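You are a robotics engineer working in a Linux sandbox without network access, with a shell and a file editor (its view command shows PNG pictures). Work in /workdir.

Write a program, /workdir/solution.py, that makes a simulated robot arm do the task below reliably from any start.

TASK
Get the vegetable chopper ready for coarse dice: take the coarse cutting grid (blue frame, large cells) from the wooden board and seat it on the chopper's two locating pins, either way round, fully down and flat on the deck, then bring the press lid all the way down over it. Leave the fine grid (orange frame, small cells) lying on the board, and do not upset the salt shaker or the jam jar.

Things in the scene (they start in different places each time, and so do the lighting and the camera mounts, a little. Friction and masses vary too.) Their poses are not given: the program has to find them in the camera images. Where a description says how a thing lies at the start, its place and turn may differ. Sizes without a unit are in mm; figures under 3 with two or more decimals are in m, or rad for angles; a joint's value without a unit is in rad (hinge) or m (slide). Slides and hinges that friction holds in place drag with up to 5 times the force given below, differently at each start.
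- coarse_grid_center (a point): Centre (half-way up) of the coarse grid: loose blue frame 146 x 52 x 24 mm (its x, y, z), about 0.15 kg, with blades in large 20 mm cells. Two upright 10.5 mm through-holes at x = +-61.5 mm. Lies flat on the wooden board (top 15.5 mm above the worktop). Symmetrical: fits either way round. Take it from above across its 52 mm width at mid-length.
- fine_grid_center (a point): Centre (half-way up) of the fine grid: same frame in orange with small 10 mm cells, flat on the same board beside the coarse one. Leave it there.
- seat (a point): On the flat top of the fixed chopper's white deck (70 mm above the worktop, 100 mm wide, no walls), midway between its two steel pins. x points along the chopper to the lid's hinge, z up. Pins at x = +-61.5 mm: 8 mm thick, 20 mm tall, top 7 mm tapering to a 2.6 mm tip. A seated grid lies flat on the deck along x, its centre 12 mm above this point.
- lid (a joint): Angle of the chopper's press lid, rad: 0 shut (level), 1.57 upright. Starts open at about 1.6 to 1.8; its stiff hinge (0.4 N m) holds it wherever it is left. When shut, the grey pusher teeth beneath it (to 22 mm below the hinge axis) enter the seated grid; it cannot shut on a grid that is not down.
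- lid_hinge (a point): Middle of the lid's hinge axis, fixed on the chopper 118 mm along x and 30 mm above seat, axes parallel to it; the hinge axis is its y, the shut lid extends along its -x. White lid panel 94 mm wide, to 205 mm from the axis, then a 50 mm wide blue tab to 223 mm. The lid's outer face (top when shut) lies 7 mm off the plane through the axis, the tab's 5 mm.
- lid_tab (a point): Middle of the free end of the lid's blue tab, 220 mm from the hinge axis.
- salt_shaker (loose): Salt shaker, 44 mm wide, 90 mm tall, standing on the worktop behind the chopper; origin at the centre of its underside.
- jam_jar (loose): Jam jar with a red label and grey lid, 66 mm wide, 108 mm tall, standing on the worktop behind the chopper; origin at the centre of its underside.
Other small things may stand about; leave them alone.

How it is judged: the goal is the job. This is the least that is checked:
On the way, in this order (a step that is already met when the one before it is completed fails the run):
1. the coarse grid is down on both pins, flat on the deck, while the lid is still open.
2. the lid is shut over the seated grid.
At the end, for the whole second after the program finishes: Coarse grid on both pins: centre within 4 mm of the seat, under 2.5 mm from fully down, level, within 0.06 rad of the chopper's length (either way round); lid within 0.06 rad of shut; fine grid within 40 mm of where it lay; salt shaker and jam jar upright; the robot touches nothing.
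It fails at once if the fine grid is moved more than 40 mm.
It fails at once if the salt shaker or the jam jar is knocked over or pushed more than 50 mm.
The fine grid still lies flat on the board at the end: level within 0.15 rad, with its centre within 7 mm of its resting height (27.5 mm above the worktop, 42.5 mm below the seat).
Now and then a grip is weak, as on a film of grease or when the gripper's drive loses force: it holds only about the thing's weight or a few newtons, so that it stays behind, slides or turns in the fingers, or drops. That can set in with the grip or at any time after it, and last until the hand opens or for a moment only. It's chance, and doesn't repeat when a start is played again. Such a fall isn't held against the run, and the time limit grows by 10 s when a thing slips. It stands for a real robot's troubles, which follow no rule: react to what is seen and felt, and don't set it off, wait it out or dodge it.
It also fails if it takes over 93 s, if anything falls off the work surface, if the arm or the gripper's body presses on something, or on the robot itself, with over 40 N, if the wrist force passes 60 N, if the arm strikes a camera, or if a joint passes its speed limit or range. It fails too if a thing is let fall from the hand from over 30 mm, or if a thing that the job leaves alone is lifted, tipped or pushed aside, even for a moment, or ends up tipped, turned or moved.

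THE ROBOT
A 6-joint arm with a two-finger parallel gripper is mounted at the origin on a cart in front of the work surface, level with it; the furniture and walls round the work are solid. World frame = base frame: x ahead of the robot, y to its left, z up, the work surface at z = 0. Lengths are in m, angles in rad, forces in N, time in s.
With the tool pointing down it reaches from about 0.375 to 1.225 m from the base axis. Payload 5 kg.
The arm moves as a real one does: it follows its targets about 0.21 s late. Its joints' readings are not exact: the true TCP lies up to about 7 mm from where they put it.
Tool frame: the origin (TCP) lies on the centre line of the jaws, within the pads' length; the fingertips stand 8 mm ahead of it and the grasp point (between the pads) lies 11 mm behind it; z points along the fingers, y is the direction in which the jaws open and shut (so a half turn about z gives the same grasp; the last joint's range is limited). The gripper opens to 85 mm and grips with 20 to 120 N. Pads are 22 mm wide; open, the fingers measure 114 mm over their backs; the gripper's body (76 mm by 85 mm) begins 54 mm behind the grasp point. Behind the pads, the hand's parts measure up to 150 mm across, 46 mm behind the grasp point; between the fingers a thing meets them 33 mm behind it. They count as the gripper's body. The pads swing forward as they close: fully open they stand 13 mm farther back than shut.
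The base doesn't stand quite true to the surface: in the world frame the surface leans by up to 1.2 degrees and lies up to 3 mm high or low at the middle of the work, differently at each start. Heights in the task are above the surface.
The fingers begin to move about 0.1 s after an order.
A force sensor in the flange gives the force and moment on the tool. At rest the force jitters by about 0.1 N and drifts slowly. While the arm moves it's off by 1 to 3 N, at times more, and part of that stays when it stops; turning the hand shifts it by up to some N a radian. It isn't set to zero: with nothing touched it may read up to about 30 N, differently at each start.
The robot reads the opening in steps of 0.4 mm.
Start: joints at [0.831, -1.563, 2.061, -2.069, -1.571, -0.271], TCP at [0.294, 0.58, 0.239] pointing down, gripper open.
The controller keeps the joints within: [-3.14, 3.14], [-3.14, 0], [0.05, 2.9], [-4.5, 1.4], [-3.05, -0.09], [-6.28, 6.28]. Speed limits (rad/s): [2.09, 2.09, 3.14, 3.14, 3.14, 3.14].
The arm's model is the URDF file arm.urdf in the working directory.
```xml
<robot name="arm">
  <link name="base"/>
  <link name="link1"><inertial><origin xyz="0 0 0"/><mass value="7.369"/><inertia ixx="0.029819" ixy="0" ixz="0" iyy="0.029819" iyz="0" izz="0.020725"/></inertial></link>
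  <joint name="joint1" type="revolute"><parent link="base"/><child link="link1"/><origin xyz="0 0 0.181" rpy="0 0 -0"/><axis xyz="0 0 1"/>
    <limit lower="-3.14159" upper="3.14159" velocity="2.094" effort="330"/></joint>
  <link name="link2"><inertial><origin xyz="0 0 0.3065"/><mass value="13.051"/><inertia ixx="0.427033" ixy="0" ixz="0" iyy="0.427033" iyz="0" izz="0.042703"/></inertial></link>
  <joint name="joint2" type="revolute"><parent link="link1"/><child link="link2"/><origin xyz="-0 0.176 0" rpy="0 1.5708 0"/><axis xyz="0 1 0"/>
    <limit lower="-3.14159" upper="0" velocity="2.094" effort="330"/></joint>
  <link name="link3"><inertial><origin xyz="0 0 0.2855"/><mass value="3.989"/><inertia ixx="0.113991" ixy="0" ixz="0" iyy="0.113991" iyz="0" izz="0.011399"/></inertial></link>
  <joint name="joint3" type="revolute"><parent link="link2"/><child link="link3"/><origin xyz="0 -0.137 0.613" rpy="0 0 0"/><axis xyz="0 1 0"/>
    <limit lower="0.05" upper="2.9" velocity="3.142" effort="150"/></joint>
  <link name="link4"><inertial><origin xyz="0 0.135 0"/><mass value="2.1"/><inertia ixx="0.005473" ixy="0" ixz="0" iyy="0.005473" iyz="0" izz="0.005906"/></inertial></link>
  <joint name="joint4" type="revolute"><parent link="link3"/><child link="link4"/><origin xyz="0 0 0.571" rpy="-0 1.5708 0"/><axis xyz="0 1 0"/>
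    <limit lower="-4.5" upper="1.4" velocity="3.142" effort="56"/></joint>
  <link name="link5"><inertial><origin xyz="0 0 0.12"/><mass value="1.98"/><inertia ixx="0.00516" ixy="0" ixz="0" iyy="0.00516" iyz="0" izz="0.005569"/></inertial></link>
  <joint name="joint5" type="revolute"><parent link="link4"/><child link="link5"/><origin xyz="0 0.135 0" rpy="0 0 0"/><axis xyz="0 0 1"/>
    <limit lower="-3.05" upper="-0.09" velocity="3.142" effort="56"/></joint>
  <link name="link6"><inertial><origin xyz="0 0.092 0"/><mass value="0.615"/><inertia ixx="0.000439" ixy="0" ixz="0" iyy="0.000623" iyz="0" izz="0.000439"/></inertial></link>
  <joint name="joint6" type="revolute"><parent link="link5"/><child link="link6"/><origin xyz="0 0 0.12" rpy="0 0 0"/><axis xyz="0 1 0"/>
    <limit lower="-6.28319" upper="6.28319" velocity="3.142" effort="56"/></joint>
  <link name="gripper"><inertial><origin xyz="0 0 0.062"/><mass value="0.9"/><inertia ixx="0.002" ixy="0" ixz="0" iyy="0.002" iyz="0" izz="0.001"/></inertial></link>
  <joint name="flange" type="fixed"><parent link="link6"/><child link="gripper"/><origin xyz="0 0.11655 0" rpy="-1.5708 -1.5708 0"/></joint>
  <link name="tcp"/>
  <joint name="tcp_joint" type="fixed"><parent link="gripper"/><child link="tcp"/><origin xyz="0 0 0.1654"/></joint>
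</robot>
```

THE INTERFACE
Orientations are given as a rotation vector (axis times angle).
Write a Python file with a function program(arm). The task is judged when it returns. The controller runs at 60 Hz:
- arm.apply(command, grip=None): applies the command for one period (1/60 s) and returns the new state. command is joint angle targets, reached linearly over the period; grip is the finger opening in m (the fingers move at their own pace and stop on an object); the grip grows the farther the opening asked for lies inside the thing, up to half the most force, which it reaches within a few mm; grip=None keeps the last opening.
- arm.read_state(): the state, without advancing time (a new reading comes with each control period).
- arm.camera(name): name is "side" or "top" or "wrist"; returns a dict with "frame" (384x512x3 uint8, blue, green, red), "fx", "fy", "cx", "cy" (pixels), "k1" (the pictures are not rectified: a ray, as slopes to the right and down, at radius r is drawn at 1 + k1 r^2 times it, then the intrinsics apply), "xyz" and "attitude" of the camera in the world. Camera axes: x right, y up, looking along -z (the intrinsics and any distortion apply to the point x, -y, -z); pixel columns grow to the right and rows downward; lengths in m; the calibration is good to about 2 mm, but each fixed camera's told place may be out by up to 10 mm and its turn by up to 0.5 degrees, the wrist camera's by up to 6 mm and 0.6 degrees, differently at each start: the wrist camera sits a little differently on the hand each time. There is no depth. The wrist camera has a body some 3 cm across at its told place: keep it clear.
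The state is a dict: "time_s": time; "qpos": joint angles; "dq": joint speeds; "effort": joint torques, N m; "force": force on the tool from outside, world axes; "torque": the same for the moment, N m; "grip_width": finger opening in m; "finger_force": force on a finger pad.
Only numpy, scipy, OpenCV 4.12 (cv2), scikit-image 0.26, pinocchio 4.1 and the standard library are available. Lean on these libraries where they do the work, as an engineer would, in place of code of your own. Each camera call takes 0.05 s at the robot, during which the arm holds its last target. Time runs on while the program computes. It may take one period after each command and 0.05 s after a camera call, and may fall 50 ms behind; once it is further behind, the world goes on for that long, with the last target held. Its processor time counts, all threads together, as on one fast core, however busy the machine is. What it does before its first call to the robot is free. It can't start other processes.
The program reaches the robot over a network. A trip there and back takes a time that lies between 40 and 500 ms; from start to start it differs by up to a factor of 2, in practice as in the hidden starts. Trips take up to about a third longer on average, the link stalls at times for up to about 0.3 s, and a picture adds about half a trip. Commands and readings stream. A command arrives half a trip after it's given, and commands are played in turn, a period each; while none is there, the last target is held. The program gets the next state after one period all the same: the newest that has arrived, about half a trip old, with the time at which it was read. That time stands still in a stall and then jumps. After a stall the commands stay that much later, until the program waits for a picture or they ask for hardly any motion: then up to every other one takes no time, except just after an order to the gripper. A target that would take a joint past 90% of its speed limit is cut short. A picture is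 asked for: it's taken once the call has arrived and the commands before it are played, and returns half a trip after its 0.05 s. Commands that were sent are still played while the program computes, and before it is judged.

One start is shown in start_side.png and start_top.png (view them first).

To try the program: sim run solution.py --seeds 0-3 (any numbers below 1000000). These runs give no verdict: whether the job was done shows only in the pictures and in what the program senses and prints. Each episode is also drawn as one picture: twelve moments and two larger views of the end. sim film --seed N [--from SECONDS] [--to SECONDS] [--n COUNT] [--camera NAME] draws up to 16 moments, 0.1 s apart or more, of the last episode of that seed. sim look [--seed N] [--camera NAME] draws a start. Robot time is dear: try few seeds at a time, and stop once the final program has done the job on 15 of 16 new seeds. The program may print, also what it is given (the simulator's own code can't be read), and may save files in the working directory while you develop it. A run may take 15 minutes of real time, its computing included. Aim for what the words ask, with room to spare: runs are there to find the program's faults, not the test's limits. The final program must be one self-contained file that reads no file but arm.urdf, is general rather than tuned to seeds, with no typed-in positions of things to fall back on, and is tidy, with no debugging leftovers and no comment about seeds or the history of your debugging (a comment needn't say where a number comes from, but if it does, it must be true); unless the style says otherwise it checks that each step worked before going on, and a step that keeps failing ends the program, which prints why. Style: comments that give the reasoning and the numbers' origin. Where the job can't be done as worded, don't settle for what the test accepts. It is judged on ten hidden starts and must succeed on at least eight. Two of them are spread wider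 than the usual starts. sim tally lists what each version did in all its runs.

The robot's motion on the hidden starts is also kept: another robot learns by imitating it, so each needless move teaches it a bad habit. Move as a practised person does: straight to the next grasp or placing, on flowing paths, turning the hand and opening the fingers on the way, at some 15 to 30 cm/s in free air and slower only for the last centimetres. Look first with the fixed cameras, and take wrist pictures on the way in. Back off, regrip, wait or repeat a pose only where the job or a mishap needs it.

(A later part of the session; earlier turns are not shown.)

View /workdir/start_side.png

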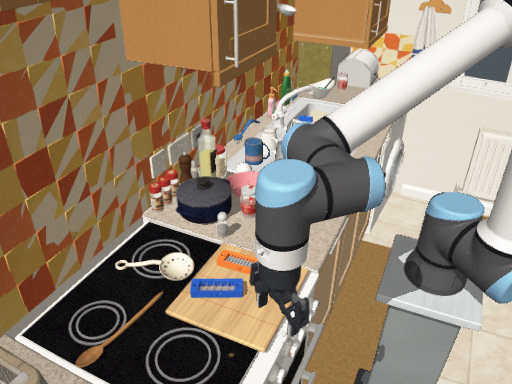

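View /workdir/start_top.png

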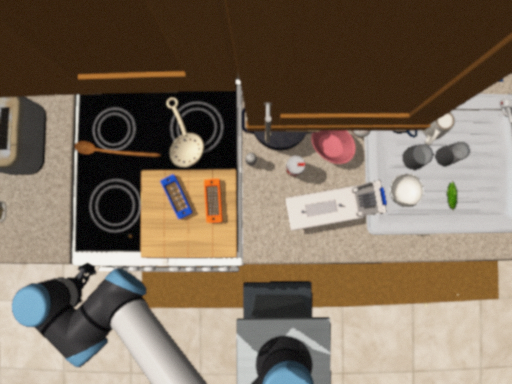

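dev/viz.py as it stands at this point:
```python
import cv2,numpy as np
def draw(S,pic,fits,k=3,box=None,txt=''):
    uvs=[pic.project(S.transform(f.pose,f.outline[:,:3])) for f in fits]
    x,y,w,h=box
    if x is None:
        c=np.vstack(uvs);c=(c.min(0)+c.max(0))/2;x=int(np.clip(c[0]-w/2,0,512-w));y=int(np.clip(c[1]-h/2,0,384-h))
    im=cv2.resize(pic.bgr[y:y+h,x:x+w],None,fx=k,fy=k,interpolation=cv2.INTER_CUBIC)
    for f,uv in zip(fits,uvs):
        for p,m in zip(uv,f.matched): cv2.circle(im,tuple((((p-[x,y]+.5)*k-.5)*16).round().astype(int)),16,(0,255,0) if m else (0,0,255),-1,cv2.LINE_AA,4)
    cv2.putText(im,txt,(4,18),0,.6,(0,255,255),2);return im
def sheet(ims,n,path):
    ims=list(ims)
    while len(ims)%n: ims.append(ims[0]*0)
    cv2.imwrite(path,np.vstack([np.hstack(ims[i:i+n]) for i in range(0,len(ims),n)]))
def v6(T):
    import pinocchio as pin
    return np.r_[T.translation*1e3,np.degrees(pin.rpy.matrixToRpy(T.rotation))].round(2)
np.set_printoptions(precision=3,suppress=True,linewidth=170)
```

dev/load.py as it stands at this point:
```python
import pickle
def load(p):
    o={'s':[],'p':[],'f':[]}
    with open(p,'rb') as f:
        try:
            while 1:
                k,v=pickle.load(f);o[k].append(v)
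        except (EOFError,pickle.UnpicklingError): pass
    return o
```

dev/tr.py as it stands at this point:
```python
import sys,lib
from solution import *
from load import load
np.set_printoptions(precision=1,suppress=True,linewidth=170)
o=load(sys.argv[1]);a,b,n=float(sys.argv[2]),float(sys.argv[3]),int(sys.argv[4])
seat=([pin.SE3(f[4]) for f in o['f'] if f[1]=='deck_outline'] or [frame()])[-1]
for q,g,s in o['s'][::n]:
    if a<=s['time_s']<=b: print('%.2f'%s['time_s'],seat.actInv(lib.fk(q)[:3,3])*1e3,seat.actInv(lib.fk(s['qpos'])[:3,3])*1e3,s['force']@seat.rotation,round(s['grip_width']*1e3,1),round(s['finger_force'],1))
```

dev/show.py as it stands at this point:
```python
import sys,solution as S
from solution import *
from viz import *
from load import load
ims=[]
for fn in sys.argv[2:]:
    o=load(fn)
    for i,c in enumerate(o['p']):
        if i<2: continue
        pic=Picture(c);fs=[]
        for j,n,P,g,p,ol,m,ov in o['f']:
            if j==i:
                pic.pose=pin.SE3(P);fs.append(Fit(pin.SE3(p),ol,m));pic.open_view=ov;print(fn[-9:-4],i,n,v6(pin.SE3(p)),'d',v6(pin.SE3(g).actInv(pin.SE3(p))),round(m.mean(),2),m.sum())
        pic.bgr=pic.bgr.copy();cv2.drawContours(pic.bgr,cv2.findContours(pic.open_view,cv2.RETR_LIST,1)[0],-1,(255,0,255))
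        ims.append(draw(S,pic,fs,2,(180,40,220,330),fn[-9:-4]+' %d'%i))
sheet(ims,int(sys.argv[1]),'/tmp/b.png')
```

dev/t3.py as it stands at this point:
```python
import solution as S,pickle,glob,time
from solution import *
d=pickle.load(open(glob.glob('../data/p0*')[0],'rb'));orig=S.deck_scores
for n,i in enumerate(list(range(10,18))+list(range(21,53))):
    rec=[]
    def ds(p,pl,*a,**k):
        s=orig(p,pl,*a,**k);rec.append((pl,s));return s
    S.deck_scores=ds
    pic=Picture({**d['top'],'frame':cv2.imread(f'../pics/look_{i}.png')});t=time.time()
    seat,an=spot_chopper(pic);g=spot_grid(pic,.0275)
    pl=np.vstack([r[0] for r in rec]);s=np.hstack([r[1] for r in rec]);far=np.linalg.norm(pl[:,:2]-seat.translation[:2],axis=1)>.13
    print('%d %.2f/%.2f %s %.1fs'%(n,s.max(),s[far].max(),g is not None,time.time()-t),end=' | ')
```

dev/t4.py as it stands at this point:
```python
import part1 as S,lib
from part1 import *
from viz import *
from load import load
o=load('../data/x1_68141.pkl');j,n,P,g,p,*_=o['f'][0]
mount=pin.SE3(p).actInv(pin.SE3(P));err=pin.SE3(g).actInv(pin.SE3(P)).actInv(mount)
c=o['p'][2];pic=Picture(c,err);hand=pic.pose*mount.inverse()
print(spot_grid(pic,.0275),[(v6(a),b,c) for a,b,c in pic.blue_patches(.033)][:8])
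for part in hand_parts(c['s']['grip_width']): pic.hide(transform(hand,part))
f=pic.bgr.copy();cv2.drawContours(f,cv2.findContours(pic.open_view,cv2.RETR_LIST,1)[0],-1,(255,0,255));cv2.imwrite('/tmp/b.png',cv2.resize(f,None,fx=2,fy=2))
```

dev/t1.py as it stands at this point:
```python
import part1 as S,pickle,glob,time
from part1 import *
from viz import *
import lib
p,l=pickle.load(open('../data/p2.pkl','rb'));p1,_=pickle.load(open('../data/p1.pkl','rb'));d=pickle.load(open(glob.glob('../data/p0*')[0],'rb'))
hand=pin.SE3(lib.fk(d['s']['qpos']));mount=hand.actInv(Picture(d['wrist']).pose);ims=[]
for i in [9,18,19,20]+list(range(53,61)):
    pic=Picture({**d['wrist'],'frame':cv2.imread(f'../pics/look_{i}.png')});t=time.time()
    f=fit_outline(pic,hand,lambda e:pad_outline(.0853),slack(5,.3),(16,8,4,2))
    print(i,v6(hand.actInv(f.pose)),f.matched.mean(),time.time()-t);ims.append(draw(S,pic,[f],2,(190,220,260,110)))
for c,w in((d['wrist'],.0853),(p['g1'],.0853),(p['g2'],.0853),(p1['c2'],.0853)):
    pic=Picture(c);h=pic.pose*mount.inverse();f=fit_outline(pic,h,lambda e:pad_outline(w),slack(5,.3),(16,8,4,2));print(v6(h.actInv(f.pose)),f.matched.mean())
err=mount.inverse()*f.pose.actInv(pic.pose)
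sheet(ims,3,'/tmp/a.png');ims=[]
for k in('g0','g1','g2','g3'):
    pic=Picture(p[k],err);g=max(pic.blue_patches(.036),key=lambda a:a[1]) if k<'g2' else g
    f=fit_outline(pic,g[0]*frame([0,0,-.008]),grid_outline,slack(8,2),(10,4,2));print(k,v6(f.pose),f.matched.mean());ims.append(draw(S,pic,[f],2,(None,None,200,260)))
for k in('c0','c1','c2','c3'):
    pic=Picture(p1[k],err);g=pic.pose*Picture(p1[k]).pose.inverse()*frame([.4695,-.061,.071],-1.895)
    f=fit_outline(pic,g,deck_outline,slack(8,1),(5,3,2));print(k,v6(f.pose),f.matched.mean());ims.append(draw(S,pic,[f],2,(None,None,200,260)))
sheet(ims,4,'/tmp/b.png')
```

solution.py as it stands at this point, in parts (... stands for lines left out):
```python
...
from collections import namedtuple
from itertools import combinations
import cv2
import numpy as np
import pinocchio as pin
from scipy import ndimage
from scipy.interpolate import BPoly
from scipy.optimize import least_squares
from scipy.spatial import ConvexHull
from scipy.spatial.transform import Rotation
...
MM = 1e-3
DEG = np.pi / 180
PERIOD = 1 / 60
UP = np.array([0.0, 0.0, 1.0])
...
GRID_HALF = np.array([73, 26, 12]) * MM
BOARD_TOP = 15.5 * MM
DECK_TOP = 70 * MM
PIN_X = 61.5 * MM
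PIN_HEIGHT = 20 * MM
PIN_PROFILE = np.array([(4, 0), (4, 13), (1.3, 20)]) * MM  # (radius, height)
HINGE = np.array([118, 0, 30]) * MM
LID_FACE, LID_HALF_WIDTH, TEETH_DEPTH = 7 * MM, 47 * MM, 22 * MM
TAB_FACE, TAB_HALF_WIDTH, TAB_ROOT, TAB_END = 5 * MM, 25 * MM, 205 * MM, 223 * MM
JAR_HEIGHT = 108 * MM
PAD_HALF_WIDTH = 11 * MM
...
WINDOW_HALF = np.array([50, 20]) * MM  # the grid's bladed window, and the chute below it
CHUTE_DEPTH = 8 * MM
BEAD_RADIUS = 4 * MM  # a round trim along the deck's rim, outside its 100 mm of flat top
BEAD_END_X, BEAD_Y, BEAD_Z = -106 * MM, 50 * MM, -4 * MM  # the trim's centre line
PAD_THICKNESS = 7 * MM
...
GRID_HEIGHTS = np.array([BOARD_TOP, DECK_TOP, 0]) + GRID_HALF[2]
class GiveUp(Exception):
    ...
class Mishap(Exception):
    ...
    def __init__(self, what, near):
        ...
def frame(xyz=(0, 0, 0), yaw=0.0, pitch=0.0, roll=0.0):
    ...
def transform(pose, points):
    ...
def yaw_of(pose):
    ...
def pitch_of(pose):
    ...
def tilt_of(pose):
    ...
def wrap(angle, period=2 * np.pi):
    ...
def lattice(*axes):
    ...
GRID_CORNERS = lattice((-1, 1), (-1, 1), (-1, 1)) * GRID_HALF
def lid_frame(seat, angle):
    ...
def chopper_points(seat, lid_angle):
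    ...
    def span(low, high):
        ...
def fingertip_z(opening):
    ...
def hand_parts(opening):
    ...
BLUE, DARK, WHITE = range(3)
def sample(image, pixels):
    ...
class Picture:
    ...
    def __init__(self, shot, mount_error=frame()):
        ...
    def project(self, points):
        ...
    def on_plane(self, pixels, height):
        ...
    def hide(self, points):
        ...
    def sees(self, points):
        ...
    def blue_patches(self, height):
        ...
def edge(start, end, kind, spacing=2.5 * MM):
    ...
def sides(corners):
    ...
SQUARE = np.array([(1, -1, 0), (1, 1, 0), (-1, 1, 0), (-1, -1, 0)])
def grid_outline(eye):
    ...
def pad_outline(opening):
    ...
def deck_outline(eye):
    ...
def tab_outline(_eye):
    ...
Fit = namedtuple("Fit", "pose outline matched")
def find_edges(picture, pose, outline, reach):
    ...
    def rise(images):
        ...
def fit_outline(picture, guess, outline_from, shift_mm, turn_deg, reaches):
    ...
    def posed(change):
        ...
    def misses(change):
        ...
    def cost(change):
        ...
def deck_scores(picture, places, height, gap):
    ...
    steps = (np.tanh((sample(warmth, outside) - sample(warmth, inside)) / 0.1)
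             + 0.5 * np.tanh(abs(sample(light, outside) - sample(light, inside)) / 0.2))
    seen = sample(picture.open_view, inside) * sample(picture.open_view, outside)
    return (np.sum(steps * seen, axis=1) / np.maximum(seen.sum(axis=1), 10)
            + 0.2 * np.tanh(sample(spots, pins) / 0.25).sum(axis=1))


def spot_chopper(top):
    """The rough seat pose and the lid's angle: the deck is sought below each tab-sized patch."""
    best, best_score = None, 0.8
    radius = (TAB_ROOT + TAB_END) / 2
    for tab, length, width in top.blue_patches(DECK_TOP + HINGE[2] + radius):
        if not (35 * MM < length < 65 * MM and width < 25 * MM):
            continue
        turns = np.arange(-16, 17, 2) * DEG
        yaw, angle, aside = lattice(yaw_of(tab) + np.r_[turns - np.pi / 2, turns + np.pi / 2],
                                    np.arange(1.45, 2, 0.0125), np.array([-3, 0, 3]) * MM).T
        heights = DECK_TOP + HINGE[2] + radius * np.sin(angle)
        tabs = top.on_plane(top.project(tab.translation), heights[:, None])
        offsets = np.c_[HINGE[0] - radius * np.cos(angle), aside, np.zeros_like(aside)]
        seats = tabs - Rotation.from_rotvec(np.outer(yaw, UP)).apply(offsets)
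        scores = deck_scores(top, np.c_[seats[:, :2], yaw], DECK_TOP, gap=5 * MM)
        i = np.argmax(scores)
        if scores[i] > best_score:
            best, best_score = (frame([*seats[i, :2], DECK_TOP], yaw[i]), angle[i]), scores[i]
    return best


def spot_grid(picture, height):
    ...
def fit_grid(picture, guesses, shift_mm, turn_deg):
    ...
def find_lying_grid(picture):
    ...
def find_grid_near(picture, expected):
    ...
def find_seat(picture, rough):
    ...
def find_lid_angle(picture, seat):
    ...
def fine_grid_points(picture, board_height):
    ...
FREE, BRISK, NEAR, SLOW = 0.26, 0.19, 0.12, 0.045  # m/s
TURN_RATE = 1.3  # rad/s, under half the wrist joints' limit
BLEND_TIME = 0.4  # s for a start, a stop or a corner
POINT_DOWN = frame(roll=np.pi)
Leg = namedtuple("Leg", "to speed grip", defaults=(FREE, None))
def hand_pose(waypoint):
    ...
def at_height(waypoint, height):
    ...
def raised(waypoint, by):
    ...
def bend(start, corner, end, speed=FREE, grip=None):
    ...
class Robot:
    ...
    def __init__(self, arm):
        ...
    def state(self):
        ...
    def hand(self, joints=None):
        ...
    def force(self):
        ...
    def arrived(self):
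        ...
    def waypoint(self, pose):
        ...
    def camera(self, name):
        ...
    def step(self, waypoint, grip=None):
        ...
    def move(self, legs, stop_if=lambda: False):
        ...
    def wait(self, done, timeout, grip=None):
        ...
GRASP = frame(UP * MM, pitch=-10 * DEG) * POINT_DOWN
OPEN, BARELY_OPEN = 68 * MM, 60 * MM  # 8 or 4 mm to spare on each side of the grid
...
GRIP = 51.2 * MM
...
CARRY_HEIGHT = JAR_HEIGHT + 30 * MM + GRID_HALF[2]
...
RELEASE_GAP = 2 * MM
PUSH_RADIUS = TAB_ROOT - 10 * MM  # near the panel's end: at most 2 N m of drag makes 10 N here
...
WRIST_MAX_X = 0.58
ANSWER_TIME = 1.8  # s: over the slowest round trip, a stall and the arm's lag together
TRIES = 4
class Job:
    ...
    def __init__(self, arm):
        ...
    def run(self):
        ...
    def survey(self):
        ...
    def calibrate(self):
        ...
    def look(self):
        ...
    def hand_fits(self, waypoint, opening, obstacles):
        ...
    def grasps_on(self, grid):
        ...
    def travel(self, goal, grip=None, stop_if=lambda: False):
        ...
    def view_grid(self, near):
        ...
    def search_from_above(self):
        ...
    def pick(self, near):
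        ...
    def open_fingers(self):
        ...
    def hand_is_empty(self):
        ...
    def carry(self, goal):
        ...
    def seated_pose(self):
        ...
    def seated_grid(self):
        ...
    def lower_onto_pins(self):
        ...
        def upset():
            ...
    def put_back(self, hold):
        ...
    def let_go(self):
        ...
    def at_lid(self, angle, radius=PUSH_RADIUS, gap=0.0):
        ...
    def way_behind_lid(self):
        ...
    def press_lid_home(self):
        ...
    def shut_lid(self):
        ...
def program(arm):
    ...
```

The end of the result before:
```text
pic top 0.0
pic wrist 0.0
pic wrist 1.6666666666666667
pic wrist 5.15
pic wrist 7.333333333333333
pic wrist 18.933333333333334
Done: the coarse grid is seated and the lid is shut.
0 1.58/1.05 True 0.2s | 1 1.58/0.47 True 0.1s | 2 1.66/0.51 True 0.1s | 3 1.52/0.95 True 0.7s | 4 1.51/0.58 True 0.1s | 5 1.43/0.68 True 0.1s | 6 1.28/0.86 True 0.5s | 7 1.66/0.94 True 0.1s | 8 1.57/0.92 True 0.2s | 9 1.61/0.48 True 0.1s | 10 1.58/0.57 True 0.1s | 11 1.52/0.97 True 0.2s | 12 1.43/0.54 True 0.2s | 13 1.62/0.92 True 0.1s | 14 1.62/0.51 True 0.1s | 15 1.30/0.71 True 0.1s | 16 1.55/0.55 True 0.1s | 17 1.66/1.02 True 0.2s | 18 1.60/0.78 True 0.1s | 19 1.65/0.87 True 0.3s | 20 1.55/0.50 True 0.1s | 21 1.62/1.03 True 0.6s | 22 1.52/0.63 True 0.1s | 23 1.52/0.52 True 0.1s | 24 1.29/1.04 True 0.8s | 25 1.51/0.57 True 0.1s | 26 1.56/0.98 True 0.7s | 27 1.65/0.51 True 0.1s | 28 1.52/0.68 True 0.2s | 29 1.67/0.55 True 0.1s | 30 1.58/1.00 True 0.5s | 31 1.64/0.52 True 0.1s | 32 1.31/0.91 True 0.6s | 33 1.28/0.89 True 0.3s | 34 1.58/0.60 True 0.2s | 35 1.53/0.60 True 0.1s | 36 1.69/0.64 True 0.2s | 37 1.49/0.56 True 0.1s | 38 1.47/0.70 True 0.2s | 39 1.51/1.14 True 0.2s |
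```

```bash
cd /workdir; python3 - <<'E'
s=open('solution.py').read()
s=s.replace('''        if not (35 * MM < length < 65 * MM and width < 25 * MM):
            continue
''','''        if not (35 * MM < length < 65 * MM and width < 25 * MM and is_blue_stripe(top, tab)):
            continue
''')
s=s.replace('''def spot_chopper(top):''','''def is_blue_stripe(top, patch):
    """Whether a patch is bluer than both its sides, unlike a scrap of the arm's own blue caps."""
    lines = lattice(np.arange(-15, 16, 5) * MM, np.array([-15, 0, 15]) * MM, [0]).reshape(-1, 3, 3)
    right, middle, left = sample(top.warmth, top.project(transform(patch, lines))).mean(axis=0)
    return min(right, left) - middle > 0.15


def spot_chopper(top):''')
open('solution.py','w').write(s)
E
cd dev; sed -i 's/^    S.deck_scores=ds/    S.deck_scores=ds;vals=[]\n    def st(top,patch):\n        lines = lattice(np.arange(-15, 16, 5) * MM, np.array([-15, 0, 15]) * MM, [0]).reshape(-1, 3, 3);r,m,l=sample(top.warmth, top.project(transform(patch, lines))).mean(axis=0);vals.append(min(r,l)-m);return is_blue_stripe(top,patch)\n    S.is_blue_stripe=st/; s/g is not None,time/round(float(max(vals)),2),time/' t3.py; python3 t3.py
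cat > go.sh <<'E'
#!/bin/bash
# usage: go.sh TAG SEEDS [extra.py]
cd /workdir; { cat solution.py; echo "_TAG='$1'"; [ -n "$3" ] && cat dev/$3; cat dev/logger.py; } > dev/run.py
for s in $2; do sim run dev/run.py --seeds $s | grep -v '^[0-9]* runs\?$'; done
E
chmod +x go.sh; echo; ./go.sh a "15 20 23 25 36"; python3 show.py 8 ../data/a_*.pkl; python3 -c "
import cv2;f=cv2.imread('/tmp/b.png');cv2.imwrite('/tmp/b.png',cv2.resize(f,None,fx=.56,fy=.56,interpolation=cv2.INTER_AREA))"
```

View /tmp/b.png

```text
0 1.58/0.68 1.06 0.1s | 1 1.58/0.47 1.25 0.1s | 2 1.66/0.51 1.17 0.1s | 3 1.52/0.55 1.04 0.1s | 4 1.51/0.58 1.13 0.1s | 5 1.43/0.68 1.24 0.1s | 6 1.28/0.71 0.68 0.3s | 7 1.66/0.55 1.13 0.1s | 8 1.57/0.92 1.13 0.2s | 9 1.61/0.48 1.04 0.1s | 10 1.58/0.57 1.16 0.1s | 11 1.52/0.67 1.29 0.1s | 12 1.43/0.48 0.94 0.1s | 13 1.62/0.67 0.81 0.1s | 14 1.62/0.51 1.05 0.1s | 15 1.30/0.71 0.83 0.1s | 16 1.55/0.55 1.06 0.1s | 17 1.66/1.02 1.16 0.2s | 18 1.60/0.78 1.15 0.1s | 19 1.65/0.81 1.27 0.2s | 20 1.55/0.50 0.62 0.1s | 21 1.62/0.54 0.84 0.1s | 22 1.52/0.63 0.92 0.1s | 23 1.52/0.52 1.22 0.1s | 24 1.29/0.64 0.58 0.1s | 25 1.51/0.57 0.81 0.1s | 26 1.56/0.68 1.06 0.1s | 27 1.65/0.51 1.07 0.1s | 28 1.52/0.45 0.97 0.1s | 29 1.67/0.55 1.14 0.1s | 30 1.58/0.99 0.97 0.2s | 31 1.64/0.52 1.01 0.1s | 32 1.31/0.71 1.13 0.1s | 33 1.28/0.80 1.06 0.2s | 34 1.58/0.60 0.96 0.2s | 35 1.53/0.60 0.72 0.1s | 36 1.69/0.64 1.29 0.2s | 37 1.49/0.56 0.99 0.1s | 38 1.47/0.42 0.93 0.1s | 39 1.51/0.53 0.92 0.1s | 
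seed 15: stopped at 15.38 s: the force at the wrist passed 60 N (15.38 s, 0.34 s of it while the program computed)
  peaks (forces smoothed over 0.04 s; joint_speed as a share of its limit): {'wrist_N': 60.0, 'joint_speed': 0.26}
  printed:
    LOG data/a_98596.pkl
    The grid caught on the way down.
    The grid caught on the way down.
seed 15 drawn, picture: /workdir/pics/film_7_15.png
seed 20: ran (21.93 s, 0.15 s of it while the program computed)
  peaks (forces smoothed over 0.04 s; joint_speed as a share of its limit): {'wrist_N': 27.32, 'joint_speed': 0.34}
  printed:
    LOG data/a_59593.pkl
    Done: the coarse grid is seated and the lid is shut.
seed 20 drawn, picture: /workdir/pics/film_8_20.png
seed 23: ran (20.86 s, 0.16 s of it while the program computed)
  peaks (forces smoothed over 0.04 s; joint_speed as a share of its limit): {'wrist_N': 21.12, 'joint_speed': 0.29}
  printed:
    LOG data/a_22645.pkl
    Done: the coarse grid is seated and the lid is shut.
seed 23 drawn, picture: /workdir/pics/film_9_23.png
seed 25: ran (21.12 s, 0.26 s of it while the program computed)
  peaks (forces smoothed over 0.04 s; joint_speed as a share of its limit): {'wrist_N': 32.22, 'joint_speed': 0.39}
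  printed:
    LOG data/a_18584.pkl
    Done: the coarse grid is seated and the lid is shut.
seed 25 drawn, picture: /workdir/pics/film_10_25.png
seed 36: stopped at 24.30 s: the force at the wrist passed 60 N (24.3 s, 0.57 s of it while the program computed)
  peaks (forces smoothed over 0.04 s; joint_speed as a share of its limit): {'wrist_N': 60.65, 'joint_speed': 0.31}
  printed:
    LOG data/a_98869.pkl
    Mishap: the grid did not settle on the pins.
    The grid caught on the way down.
seed 36 drawn, picture: /workdir/pics/film_11_36.png
18584 2 grid_outline [589.73 332.19  24.63   1.1   -1.01  81.83] d [ 2.18 -0.17 -2.87  1.1  -1.01 -0.22] 0.93 189
18584 3 grid_outline [475.59  79.72 152.34  -0.29   1.71 -95.59] d [-0.1   0.17  2.31 -0.22  1.64 -0.19] 0.91 122
18584 3 deck_outline [462.26  -3.34  72.63  -0.09  -0.13 -94.28] d [ 3.17 -0.56  2.63 -0.09 -0.13  0.97] 0.87 143
18584 3 deck_outline [462.26  -3.34  72.62  -0.09  -0.13 -94.28] d [-1.83 -0.56  2.62 -0.09 -0.13  0.97] 0.85 141
18584 3 deck_outline [462.43  -0.11  72.68   0.1   -0.15 -94.31] d [ 4.95 -0.68  2.68  0.1  -0.15  0.94] 0.73 119
18584 3 deck_outline [462.27  -3.39  72.61  -0.1   -0.13 -94.28] d [-6.77 -0.55  2.61 -0.1  -0.13  0.97] 0.87 144
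18584 4 grid_outline [462.12  -3.97  83.21  -0.09  -0.64 -93.91] d [ 0.61 -0.12 -1.4   0.01 -0.51  0.37] 0.81 135
18584 5 tab_outline [ 454.1  -121.34  102.53   -0.1    -2.06  -94.24] d [ 0.57  0.61 -0.    0.   -1.42  0.03] 1.0 68
22645 2 grid_outline [519.94 254.91  26.12   0.98  -0.65 126.98] d [-0.98 -0.45 -1.38  0.98 -0.65 -0.06] 0.99 241
22645 3 grid_outline [ 590.66  -37.92  149.09   -0.46   -1.09 -100.71] d [ 1.25 -0.67 -0.79 -0.44 -1.1   0.13] 0.96 134
22645 3 deck_outline [587.96 -87.68  73.25   0.     0.02 -99.35] d [-5.46  0.6   3.25  0.    0.02  0.07] 0.77 92
22645 3 deck_outline [ 584.84 -106.81   72.99   -0.02   -0.04  -99.39] d [ 8.92  0.65  2.99 -0.02 -0.04  0.03] 0.97 135
22645 4 grid_outline [ 585.13 -107.5    85.34   -0.87    0.4   -99.63] d [ 0.64  0.39  0.35 -0.85  0.43 -0.24] 0.95 169
22645 5 tab_outline [ 565.24 -223.07  102.52   -0.01   -1.55  -99.3 ] d [-0.31 -0.37 -0.    0.   -1.95  0.09] 1.0 68
59593 2 grid_outline [600.84 269.12  25.72   0.11  -0.7  104.6 ] d [ 2.82 -0.1  -1.78  0.11 -0.7  -0.1 ] 0.99 208
59593 3 grid_outline [491.56  79.53 148.9   -0.94  -1.26 -88.43] d [ 1.48 -0.34 -1.21 -0.91 -1.3   0.16] 0.96 125
59593 3 deck_outline [491.14   2.41  69.8    0.07   0.13 -88.28] d [ 3.17 -0.47 -0.2   0.07  0.13 -0.85] 0.99 145
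59593 4 grid_outline [491.27   2.24  82.41   0.1    0.23 -88.23] d [0.15 0.14 0.61 0.03 0.1  0.04] 0.96 160
59593 5 tab_outline [ 494.85 -115.42   99.94    0.08   -1.32  -88.08] d [-0.23  0.2  -0.    0.   -1.55  0.2 ] 1.0 68
98596 2 grid_outline [456.   338.38  26.72   0.59  -0.07 165.27] d [-1.44 -0.7  -0.78  0.59 -0.07 -0.3 ] 0.93 228
98596 3 grid_outline [472.83 100.67 150.74   0.99   1.1  -82.85] d [ 0.44 -0.06  0.8   1.04  1.08  0.  ] 0.97 130
98596 3 deck_outline [480.36  20.65  61.17   0.01   0.08 -86.22] d [ 1.36  0.73 -8.83  0.01  0.08 -1.52] 0.93 138
98596 3 deck_outline [481.2    7.93  61.22   0.     0.12 -86.18] d [ 9.11  0.39 -8.78  0.    0.12 -1.48] 0.75 110
98596 3 deck_outline [480.36  20.66  61.17   0.01   0.08 -86.21] d [ 6.36  0.73 -8.83  0.01  0.08 -1.51] 0.93 138
98596 3 deck_outline [481.2    7.9   61.22   0.     0.12 -86.18] d [ 4.13  0.39 -8.78  0.    0.12 -1.48] 0.75 110
98596 3 deck_outline [480.37  20.73  61.15   0.01   0.05 -86.25] d [11.29  0.74 -8.85  0.01  0.05 -1.55] 0.94 138
98596 4 grid_outline [480.92  20.81  78.37  -0.07   2.59 -86.31] d [-0.07  0.56  5.22 -0.09  2.53 -0.07] 0.96 127
98596 5 grid_outline [475.54 100.16 141.22   0.55   2.66 -86.28] d [ 0.03 -0.11  1.72  0.69  2.78 -0.05] 0.96 127
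98596 5 deck_outline [480.76  23.36  61.13  -0.03   0.1  -85.91] d [-0.61  0.43 -0.02 -0.03  0.1   0.34] 0.93 135
98596 5 deck_outline [480.75  23.36  61.13  -0.02   0.1  -85.91] d [-5.61  0.42 -0.02 -0.02  0.1   0.34] 0.93 136
98596 5 deck_outline [480.76  23.37  61.13  -0.03   0.1  -85.91] d [ 4.38  0.43 -0.02 -0.03  0.1   0.34] 0.93 135
98596 5 deck_outline [481.62  10.95  61.17   0.     0.11 -85.9 ] d [1.83 0.48 0.02 0.   0.11 0.35] 0.77 111
98596 5 deck_outline [480.47  27.03  61.21  -0.     0.1  -85.92] d [ 5.71  0.39  0.06 -0.    0.1   0.33] 0.84 117
98596 6 grid_outline [481.36  21.75  78.08  -0.03   1.6  -86.01] d [ 1.62  0.49  4.95 -0.01  1.49 -0.1 ] 0.96 127
98869 2 grid_outline [548.35 331.89  28.38  -1.03   0.17  49.63] d [-4.17  0.73  0.88 -1.03  0.17  0.11] 0.98 222
98869 3 grid_outline [408.14 -67.14 148.    -0.07  -0.91 -88.45] d [-0.38 -0.25 -1.94 -0.04 -0.94  0.05] 0.98 118
98869 3 deck_outline [ 405.4  -130.07   69.51    0.01    0.01  -93.1 ] d [-3.22  0.83 -0.49  0.01  0.01 -0.4 ] 0.77 103
98869 3 deck_outline [ 404.36 -149.23   69.5     0.03   -0.06  -93.1 ] d [10.97  0.69 -0.5   0.03 -0.06 -0.4 ] 0.95 139
98869 4 grid_outline [ 404.65 -149.5    84.8    -1.15   -0.24  -93.39] d [ 0.27  0.31  3.29 -1.18 -0.18 -0.29] 0.95 115
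98869 5 grid_outline [ 405.01 -149.37   85.28   -0.9    -0.27  -93.22] d [ 0.12  0.67  3.77 -0.93 -0.21 -0.12] 0.95 144
98869 6 grid_outline [ 405.35 -149.49   84.39    0.16   -1.12   86.63] d [ 4.63 -7.18 56.89  0.16 -1.12 -0.18] 0.97 202
98869 7 grid_outline [407.59 -92.42 145.88  -1.83  -1.57 -93.03] d [ 0.08 -0.53 -0.41 -1.83 -1.73  0.11] 0.98 118
98869 7 deck_outline [ 404.22 -149.62   69.54    0.05   -0.01  -93.12] d [ 2.4  -0.01  0.04  0.05 -0.01 -0.02] 0.85 109
98869 7 deck_outline [ 404.22 -149.62   69.54    0.04   -0.01  -93.12] d [-2.6  -0.    0.03  0.04 -0.01 -0.02] 0.84 108
98869 7 deck_outline [ 404.22 -149.61   69.57    0.05   -0.01  -93.12] d [ 7.38 -0.01  0.06  0.05 -0.01 -0.02] 0.85 109
98869 7 deck_outline [ 403.6  -161.4    69.42    0.     -0.01  -93.16] d [ 4.19  0.01 -0.09  0.   -0.01 -0.05] 0.68 94
98869 7 deck_outline [ 405.26 -131.41   69.29   -0.      0.01  -93.14] d [-5.84  0.05 -0.22 -0.    0.01 -0.04] 0.78 76
98869 8 grid_outline [ 404.73 -149.85   85.52    0.34   -0.28  -93.2 ] d [ 0.2   0.53  3.98  0.29 -0.27 -0.08] 0.95 119
98869 9 grid_outline [408.63 -67.74 148.85  -0.68  -1.94 -92.92] d [-0.17 -0.6   0.82 -0.97 -2.22  0.21] 0.96 120
98869 9 deck_outline [ 404.31 -149.84   69.62    0.05   -0.01  -93.09] d [ 0.21  0.1   0.07  0.05 -0.01  0.03] 0.89 130
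98869 9 deck_outline [ 404.31 -149.84   69.62    0.05   -0.01  -93.09] d [-4.79  0.1   0.07  0.05 -0.01  0.03] 0.89 130
98869 9 deck_outline [ 404.3  -149.85   69.64    0.07   -0.01  -93.09] d [ 5.22  0.09  0.1   0.07 -0.01  0.03] 0.89 130
98869 9 deck_outline [ 403.62 -163.3    69.62    0.      0.02  -93.1 ] d [3.69 0.14 0.08 0.   0.02 0.03] 0.75 107
98869 9 deck_outline [ 404.45 -147.43   69.63    0.02    0.01  -93.07] d [7.8  0.11 0.09 0.02 0.01 0.05] 0.83 121
```

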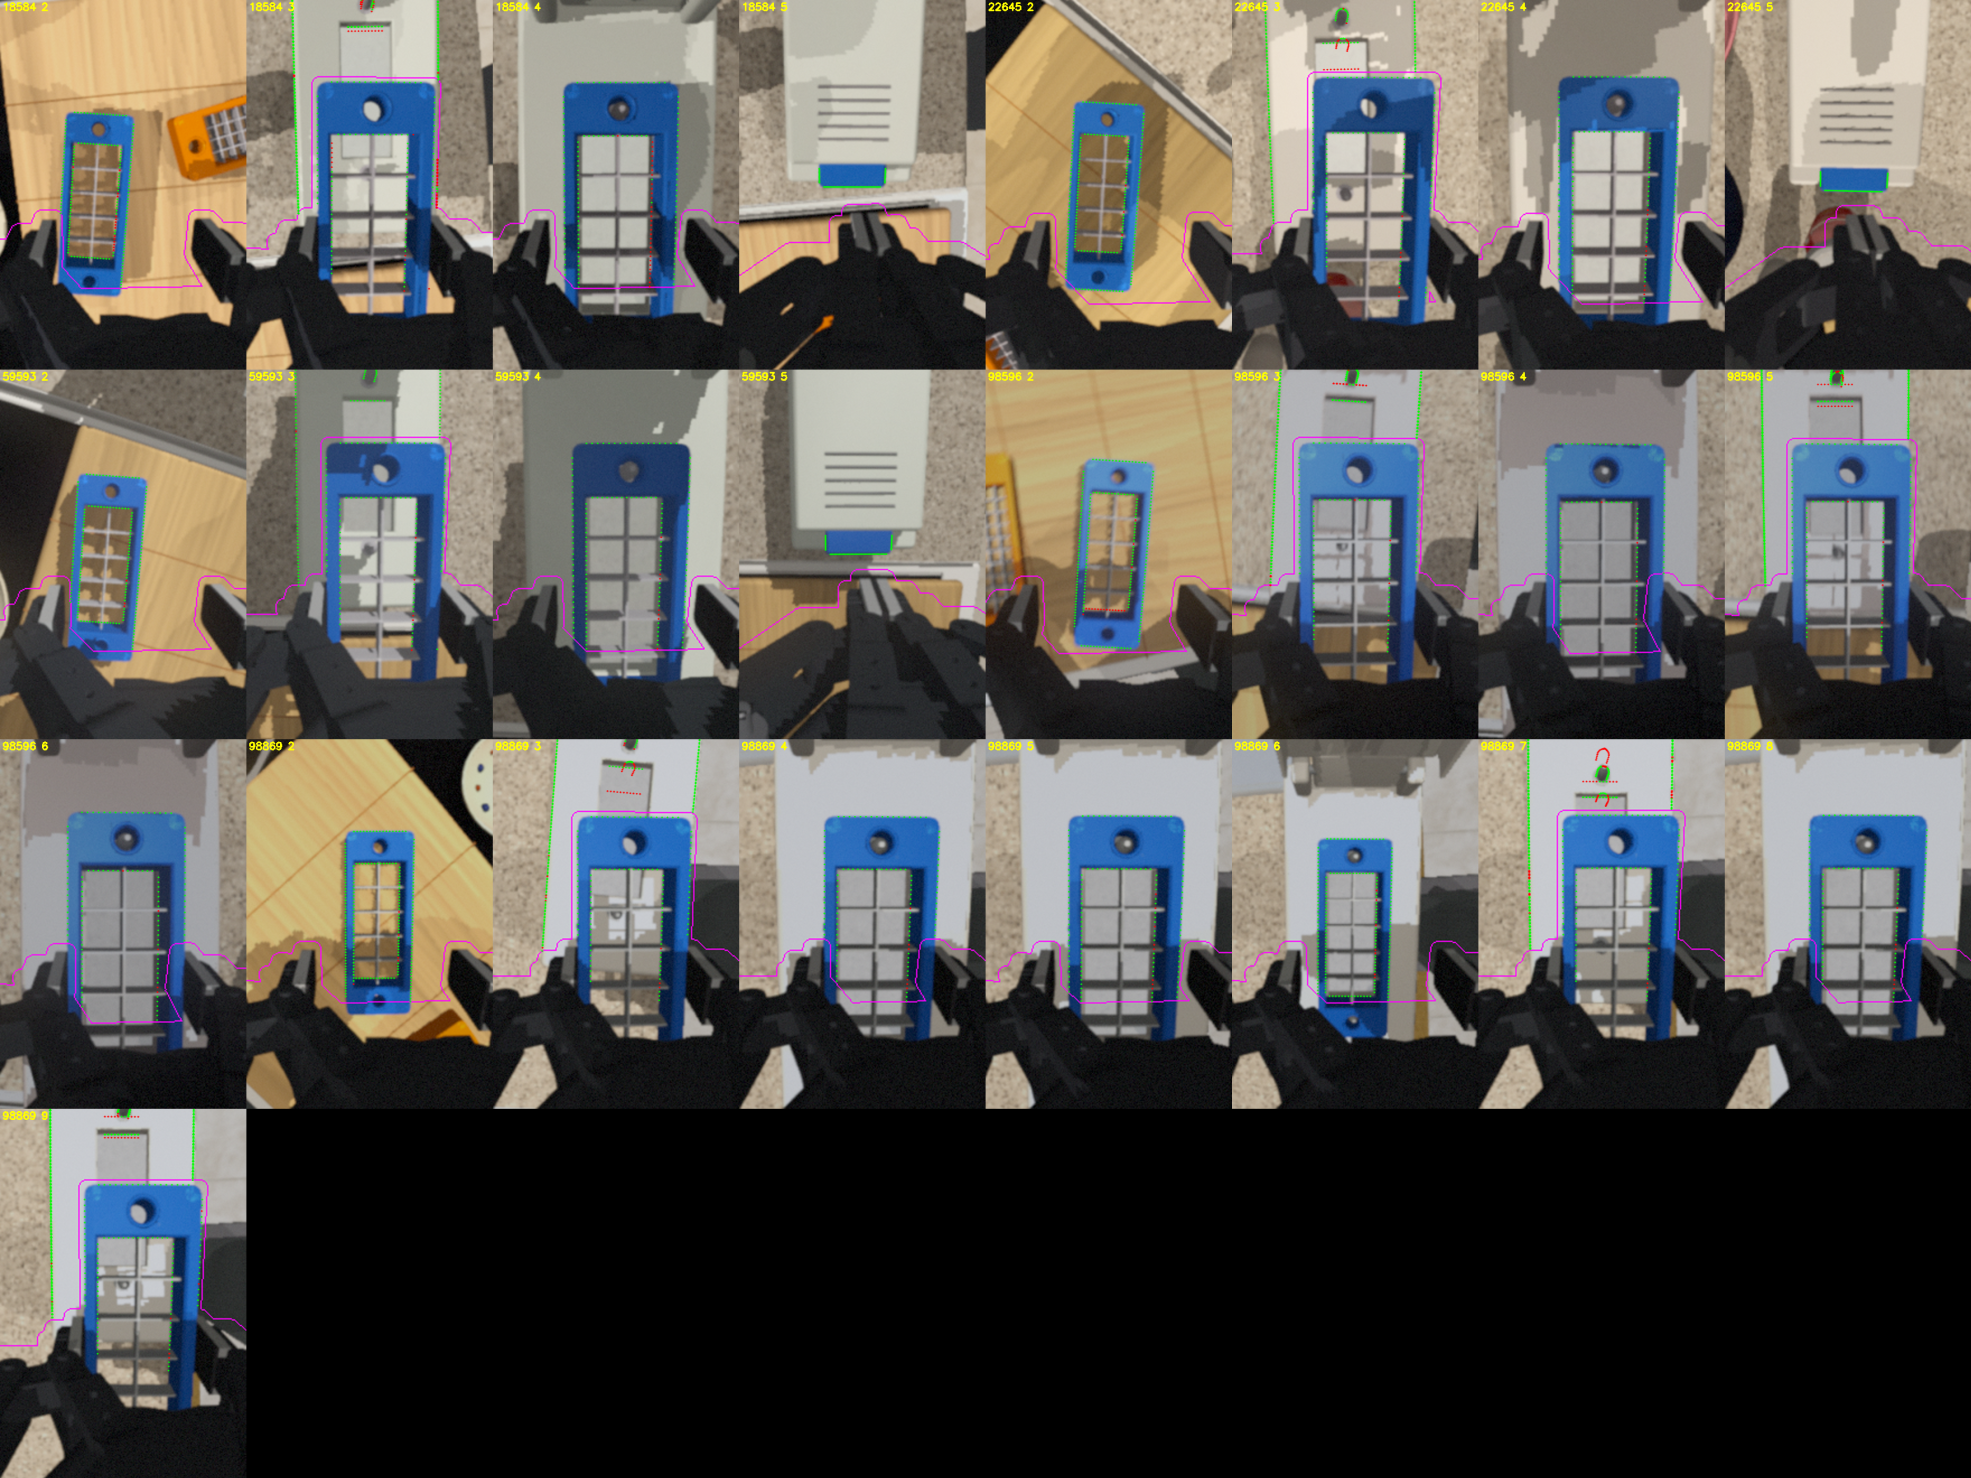

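```bash
cd /workdir/dev; cat > t5.py <<'E'
import solution as S,glob
from solution import *
from viz import *
from load import load
ims=[]
for fn in sorted(glob.glob('../data/a_*.pkl'))+['../data/x1_68141.pkl']:
    o=load(fn);F=o['f'];pic=Picture(o['p'][3]);f=[f for f in F if f[0]==3][-1];pic.pose=pin.SE3(f[2])
    g=pin.SE3([f for f in F if f[0]==4][-1][4]);seat=frame(g.translation-.012*UP,yaw_of(g))
    P=lattice(np.arange(130,-115,-.33)*MM,np.arange(66,-66,-.25)*MM,[-.004]);n=len(np.arange(66,-66,-.25))
    im=cv2.remap(pic.bgr,pic.project(transform(seat,P)).reshape(-1,n,2).astype('f4'),None,cv2.INTER_CUBIC)
    im[::12,48]=im[::12,480]=(0,0,255);cv2.putText(im,fn[-9:-4],(200,20),0,.7,(0,0,255),2);ims.append(im)
    if '98' in fn[-9:-7]:
        for c in(slice(16,84,4),slice(448,516,4)): print(fn,'\n',im[145:155,c].mean(0).T.round().astype(int))
sheet(ims,3,'/tmp/a.png')
E
python3 t5.py; python3 tr.py ../data/a_98596.pkl 8.3 10.6 5
```

View /tmp/a.png

```text
../data/a_98596.pkl 
 [[148 148 143 139 137 134 130 130 133 144 153 152 147 140 141 142 142]
 [164 163 159 155 153 150 145 144 146 152 157 154 150 143 144 145 146]
 [174 174 170 166 164 160 157 155 157 161 164 161 156 151 152 153 153]]
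../data/a_98596.pkl 
 [[179 183 183 183 183 180 171 159 151 147 143 141 141 145 148 151 151]
 [176 178 179 180 180 178 172 167 164 162 158 155 156 160 163 166 166]
 [176 178 178 178 179 178 175 173 174 172 169 166 167 171 174 177 176]]
../data/a_98869.pkl 
 [[157 151 149 150 148 137 137 148 171 192 204 206 206 207 206 206 206]
 [178 174 170 170 169 158 157 166 183 197 202 202 202 202 202 201 202]
 [194 188 185 186 184 172 172 177 188 196 200 200 199 199 199 199 199]]
../data/a_98869.pkl 
 [[206 206 206 206 207 206 206 198 180 171 170 170 171 173 175 176 177]
 [201 202 201 202 202 201 202 200 188 176 175 176 176 176 179 180 180]
 [198 199 198 198 200 199 199 198 191 180 179 180 180 180 182 182 183]]
8.37 [-13.3  -1.1  79.2] [-60.6  -2.7  89.6] [ 5.  -3.6  4. ] 51.6 21.9
8.47 [-5.7 -0.9 73.2] [-57.6  -2.6  89.5] [ 5.7 -3.1  4.2] 51.6 21.9
8.56 [ 0.1 -0.7 65.4] [-52.9  -2.5  89.1] [ 4.9 -3.6  4. ] 51.6 21.9
8.63 [ 3.7 -0.6 56.6] [-47.2  -2.3  88.6] [ 4.6 -3.4  4.2] 51.6 21.9
8.72 [ 5.3 -0.5 48.7] [-39.2  -1.9  87.4] [ 4.9 -3.1  4.2] 51.6 21.9
8.80 [ 5.7 -0.5 43. ] [-30.5  -1.5  85.3] [ 5.8 -3.4  3.8] 51.6 21.9
8.87 [ 5.8 -0.5 38.9] [-23.5  -1.3  82.6] [ 5.8 -3.5  4.6] 51.6 21.9
8.96 [ 5.8 -0.5 35.1] [-14.4  -0.9  77.8] [ 5.7 -3.5  4.5] 51.6 21.9
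9.05 [ 5.8 -0.5 31.3] [-6.7 -0.6 71. ] [ 6.2 -3.7  4.8] 51.6 21.9
9.13 [ 5.8 -0.5 27.6] [-1.5 -0.5 63.6] [ 5.8 -3.8  3.9] 51.6 21.9
9.21 [ 5.8 -0.5 23.8] [ 1.7 -0.5 56.8] [ 6.2 -3.6  3.8] 51.6 21.9
9.29 [ 5.8 -0.5 20.1] [ 3.7 -0.5 50. ] [ 5.9 -3.6  4.3] 51.6 21.9
9.33 [ 5.8 -0.5 16.8] [ 4.3 -0.6 47. ] [ 5.7 -3.5  3.9] 51.6 21.9
9.45 [ 5.8 -0.5 14.8] [ 5.3 -0.6 40.1] [ 5.6 -4.   3.8] 51.6 21.9
9.55 [ 5.8 -0.5 14.2] [ 5.6 -0.6 35.1] [ 5.8 -3.6  3.7] 51.6 21.9
9.63 [ 5.8 -0.5 14.1] [ 5.7 -0.5 31.2] [ 5.7 -4.1  3.8] 51.6 21.9
9.70 [ 5.8 -0.5 14.1] [ 5.7 -0.6 28.1] [ 5.7 -3.5  3.8] 51.6 21.9
9.80 [ 5.8 -0.5 14.1] [ 5.7 -0.6 23.6] [ 5.9 -3.1  4. ] 51.6 21.9
9.88 [ 5.8 -0.5 14.1] [ 5.8 -0.6 20.1] [ 5.8 -3.2  4. ] 51.6 21.9
9.96 [ 5.8 -0.5 14.1] [ 5.9 -0.5 17.8] [ 7.5 -3.9  7.6] 51.6 21.8
10.58 [ 5.8 -0.5 14.1] [ 6.3  0.3 15.4] [ -2.6 -29.4  58.8] 51.6 27.9
```

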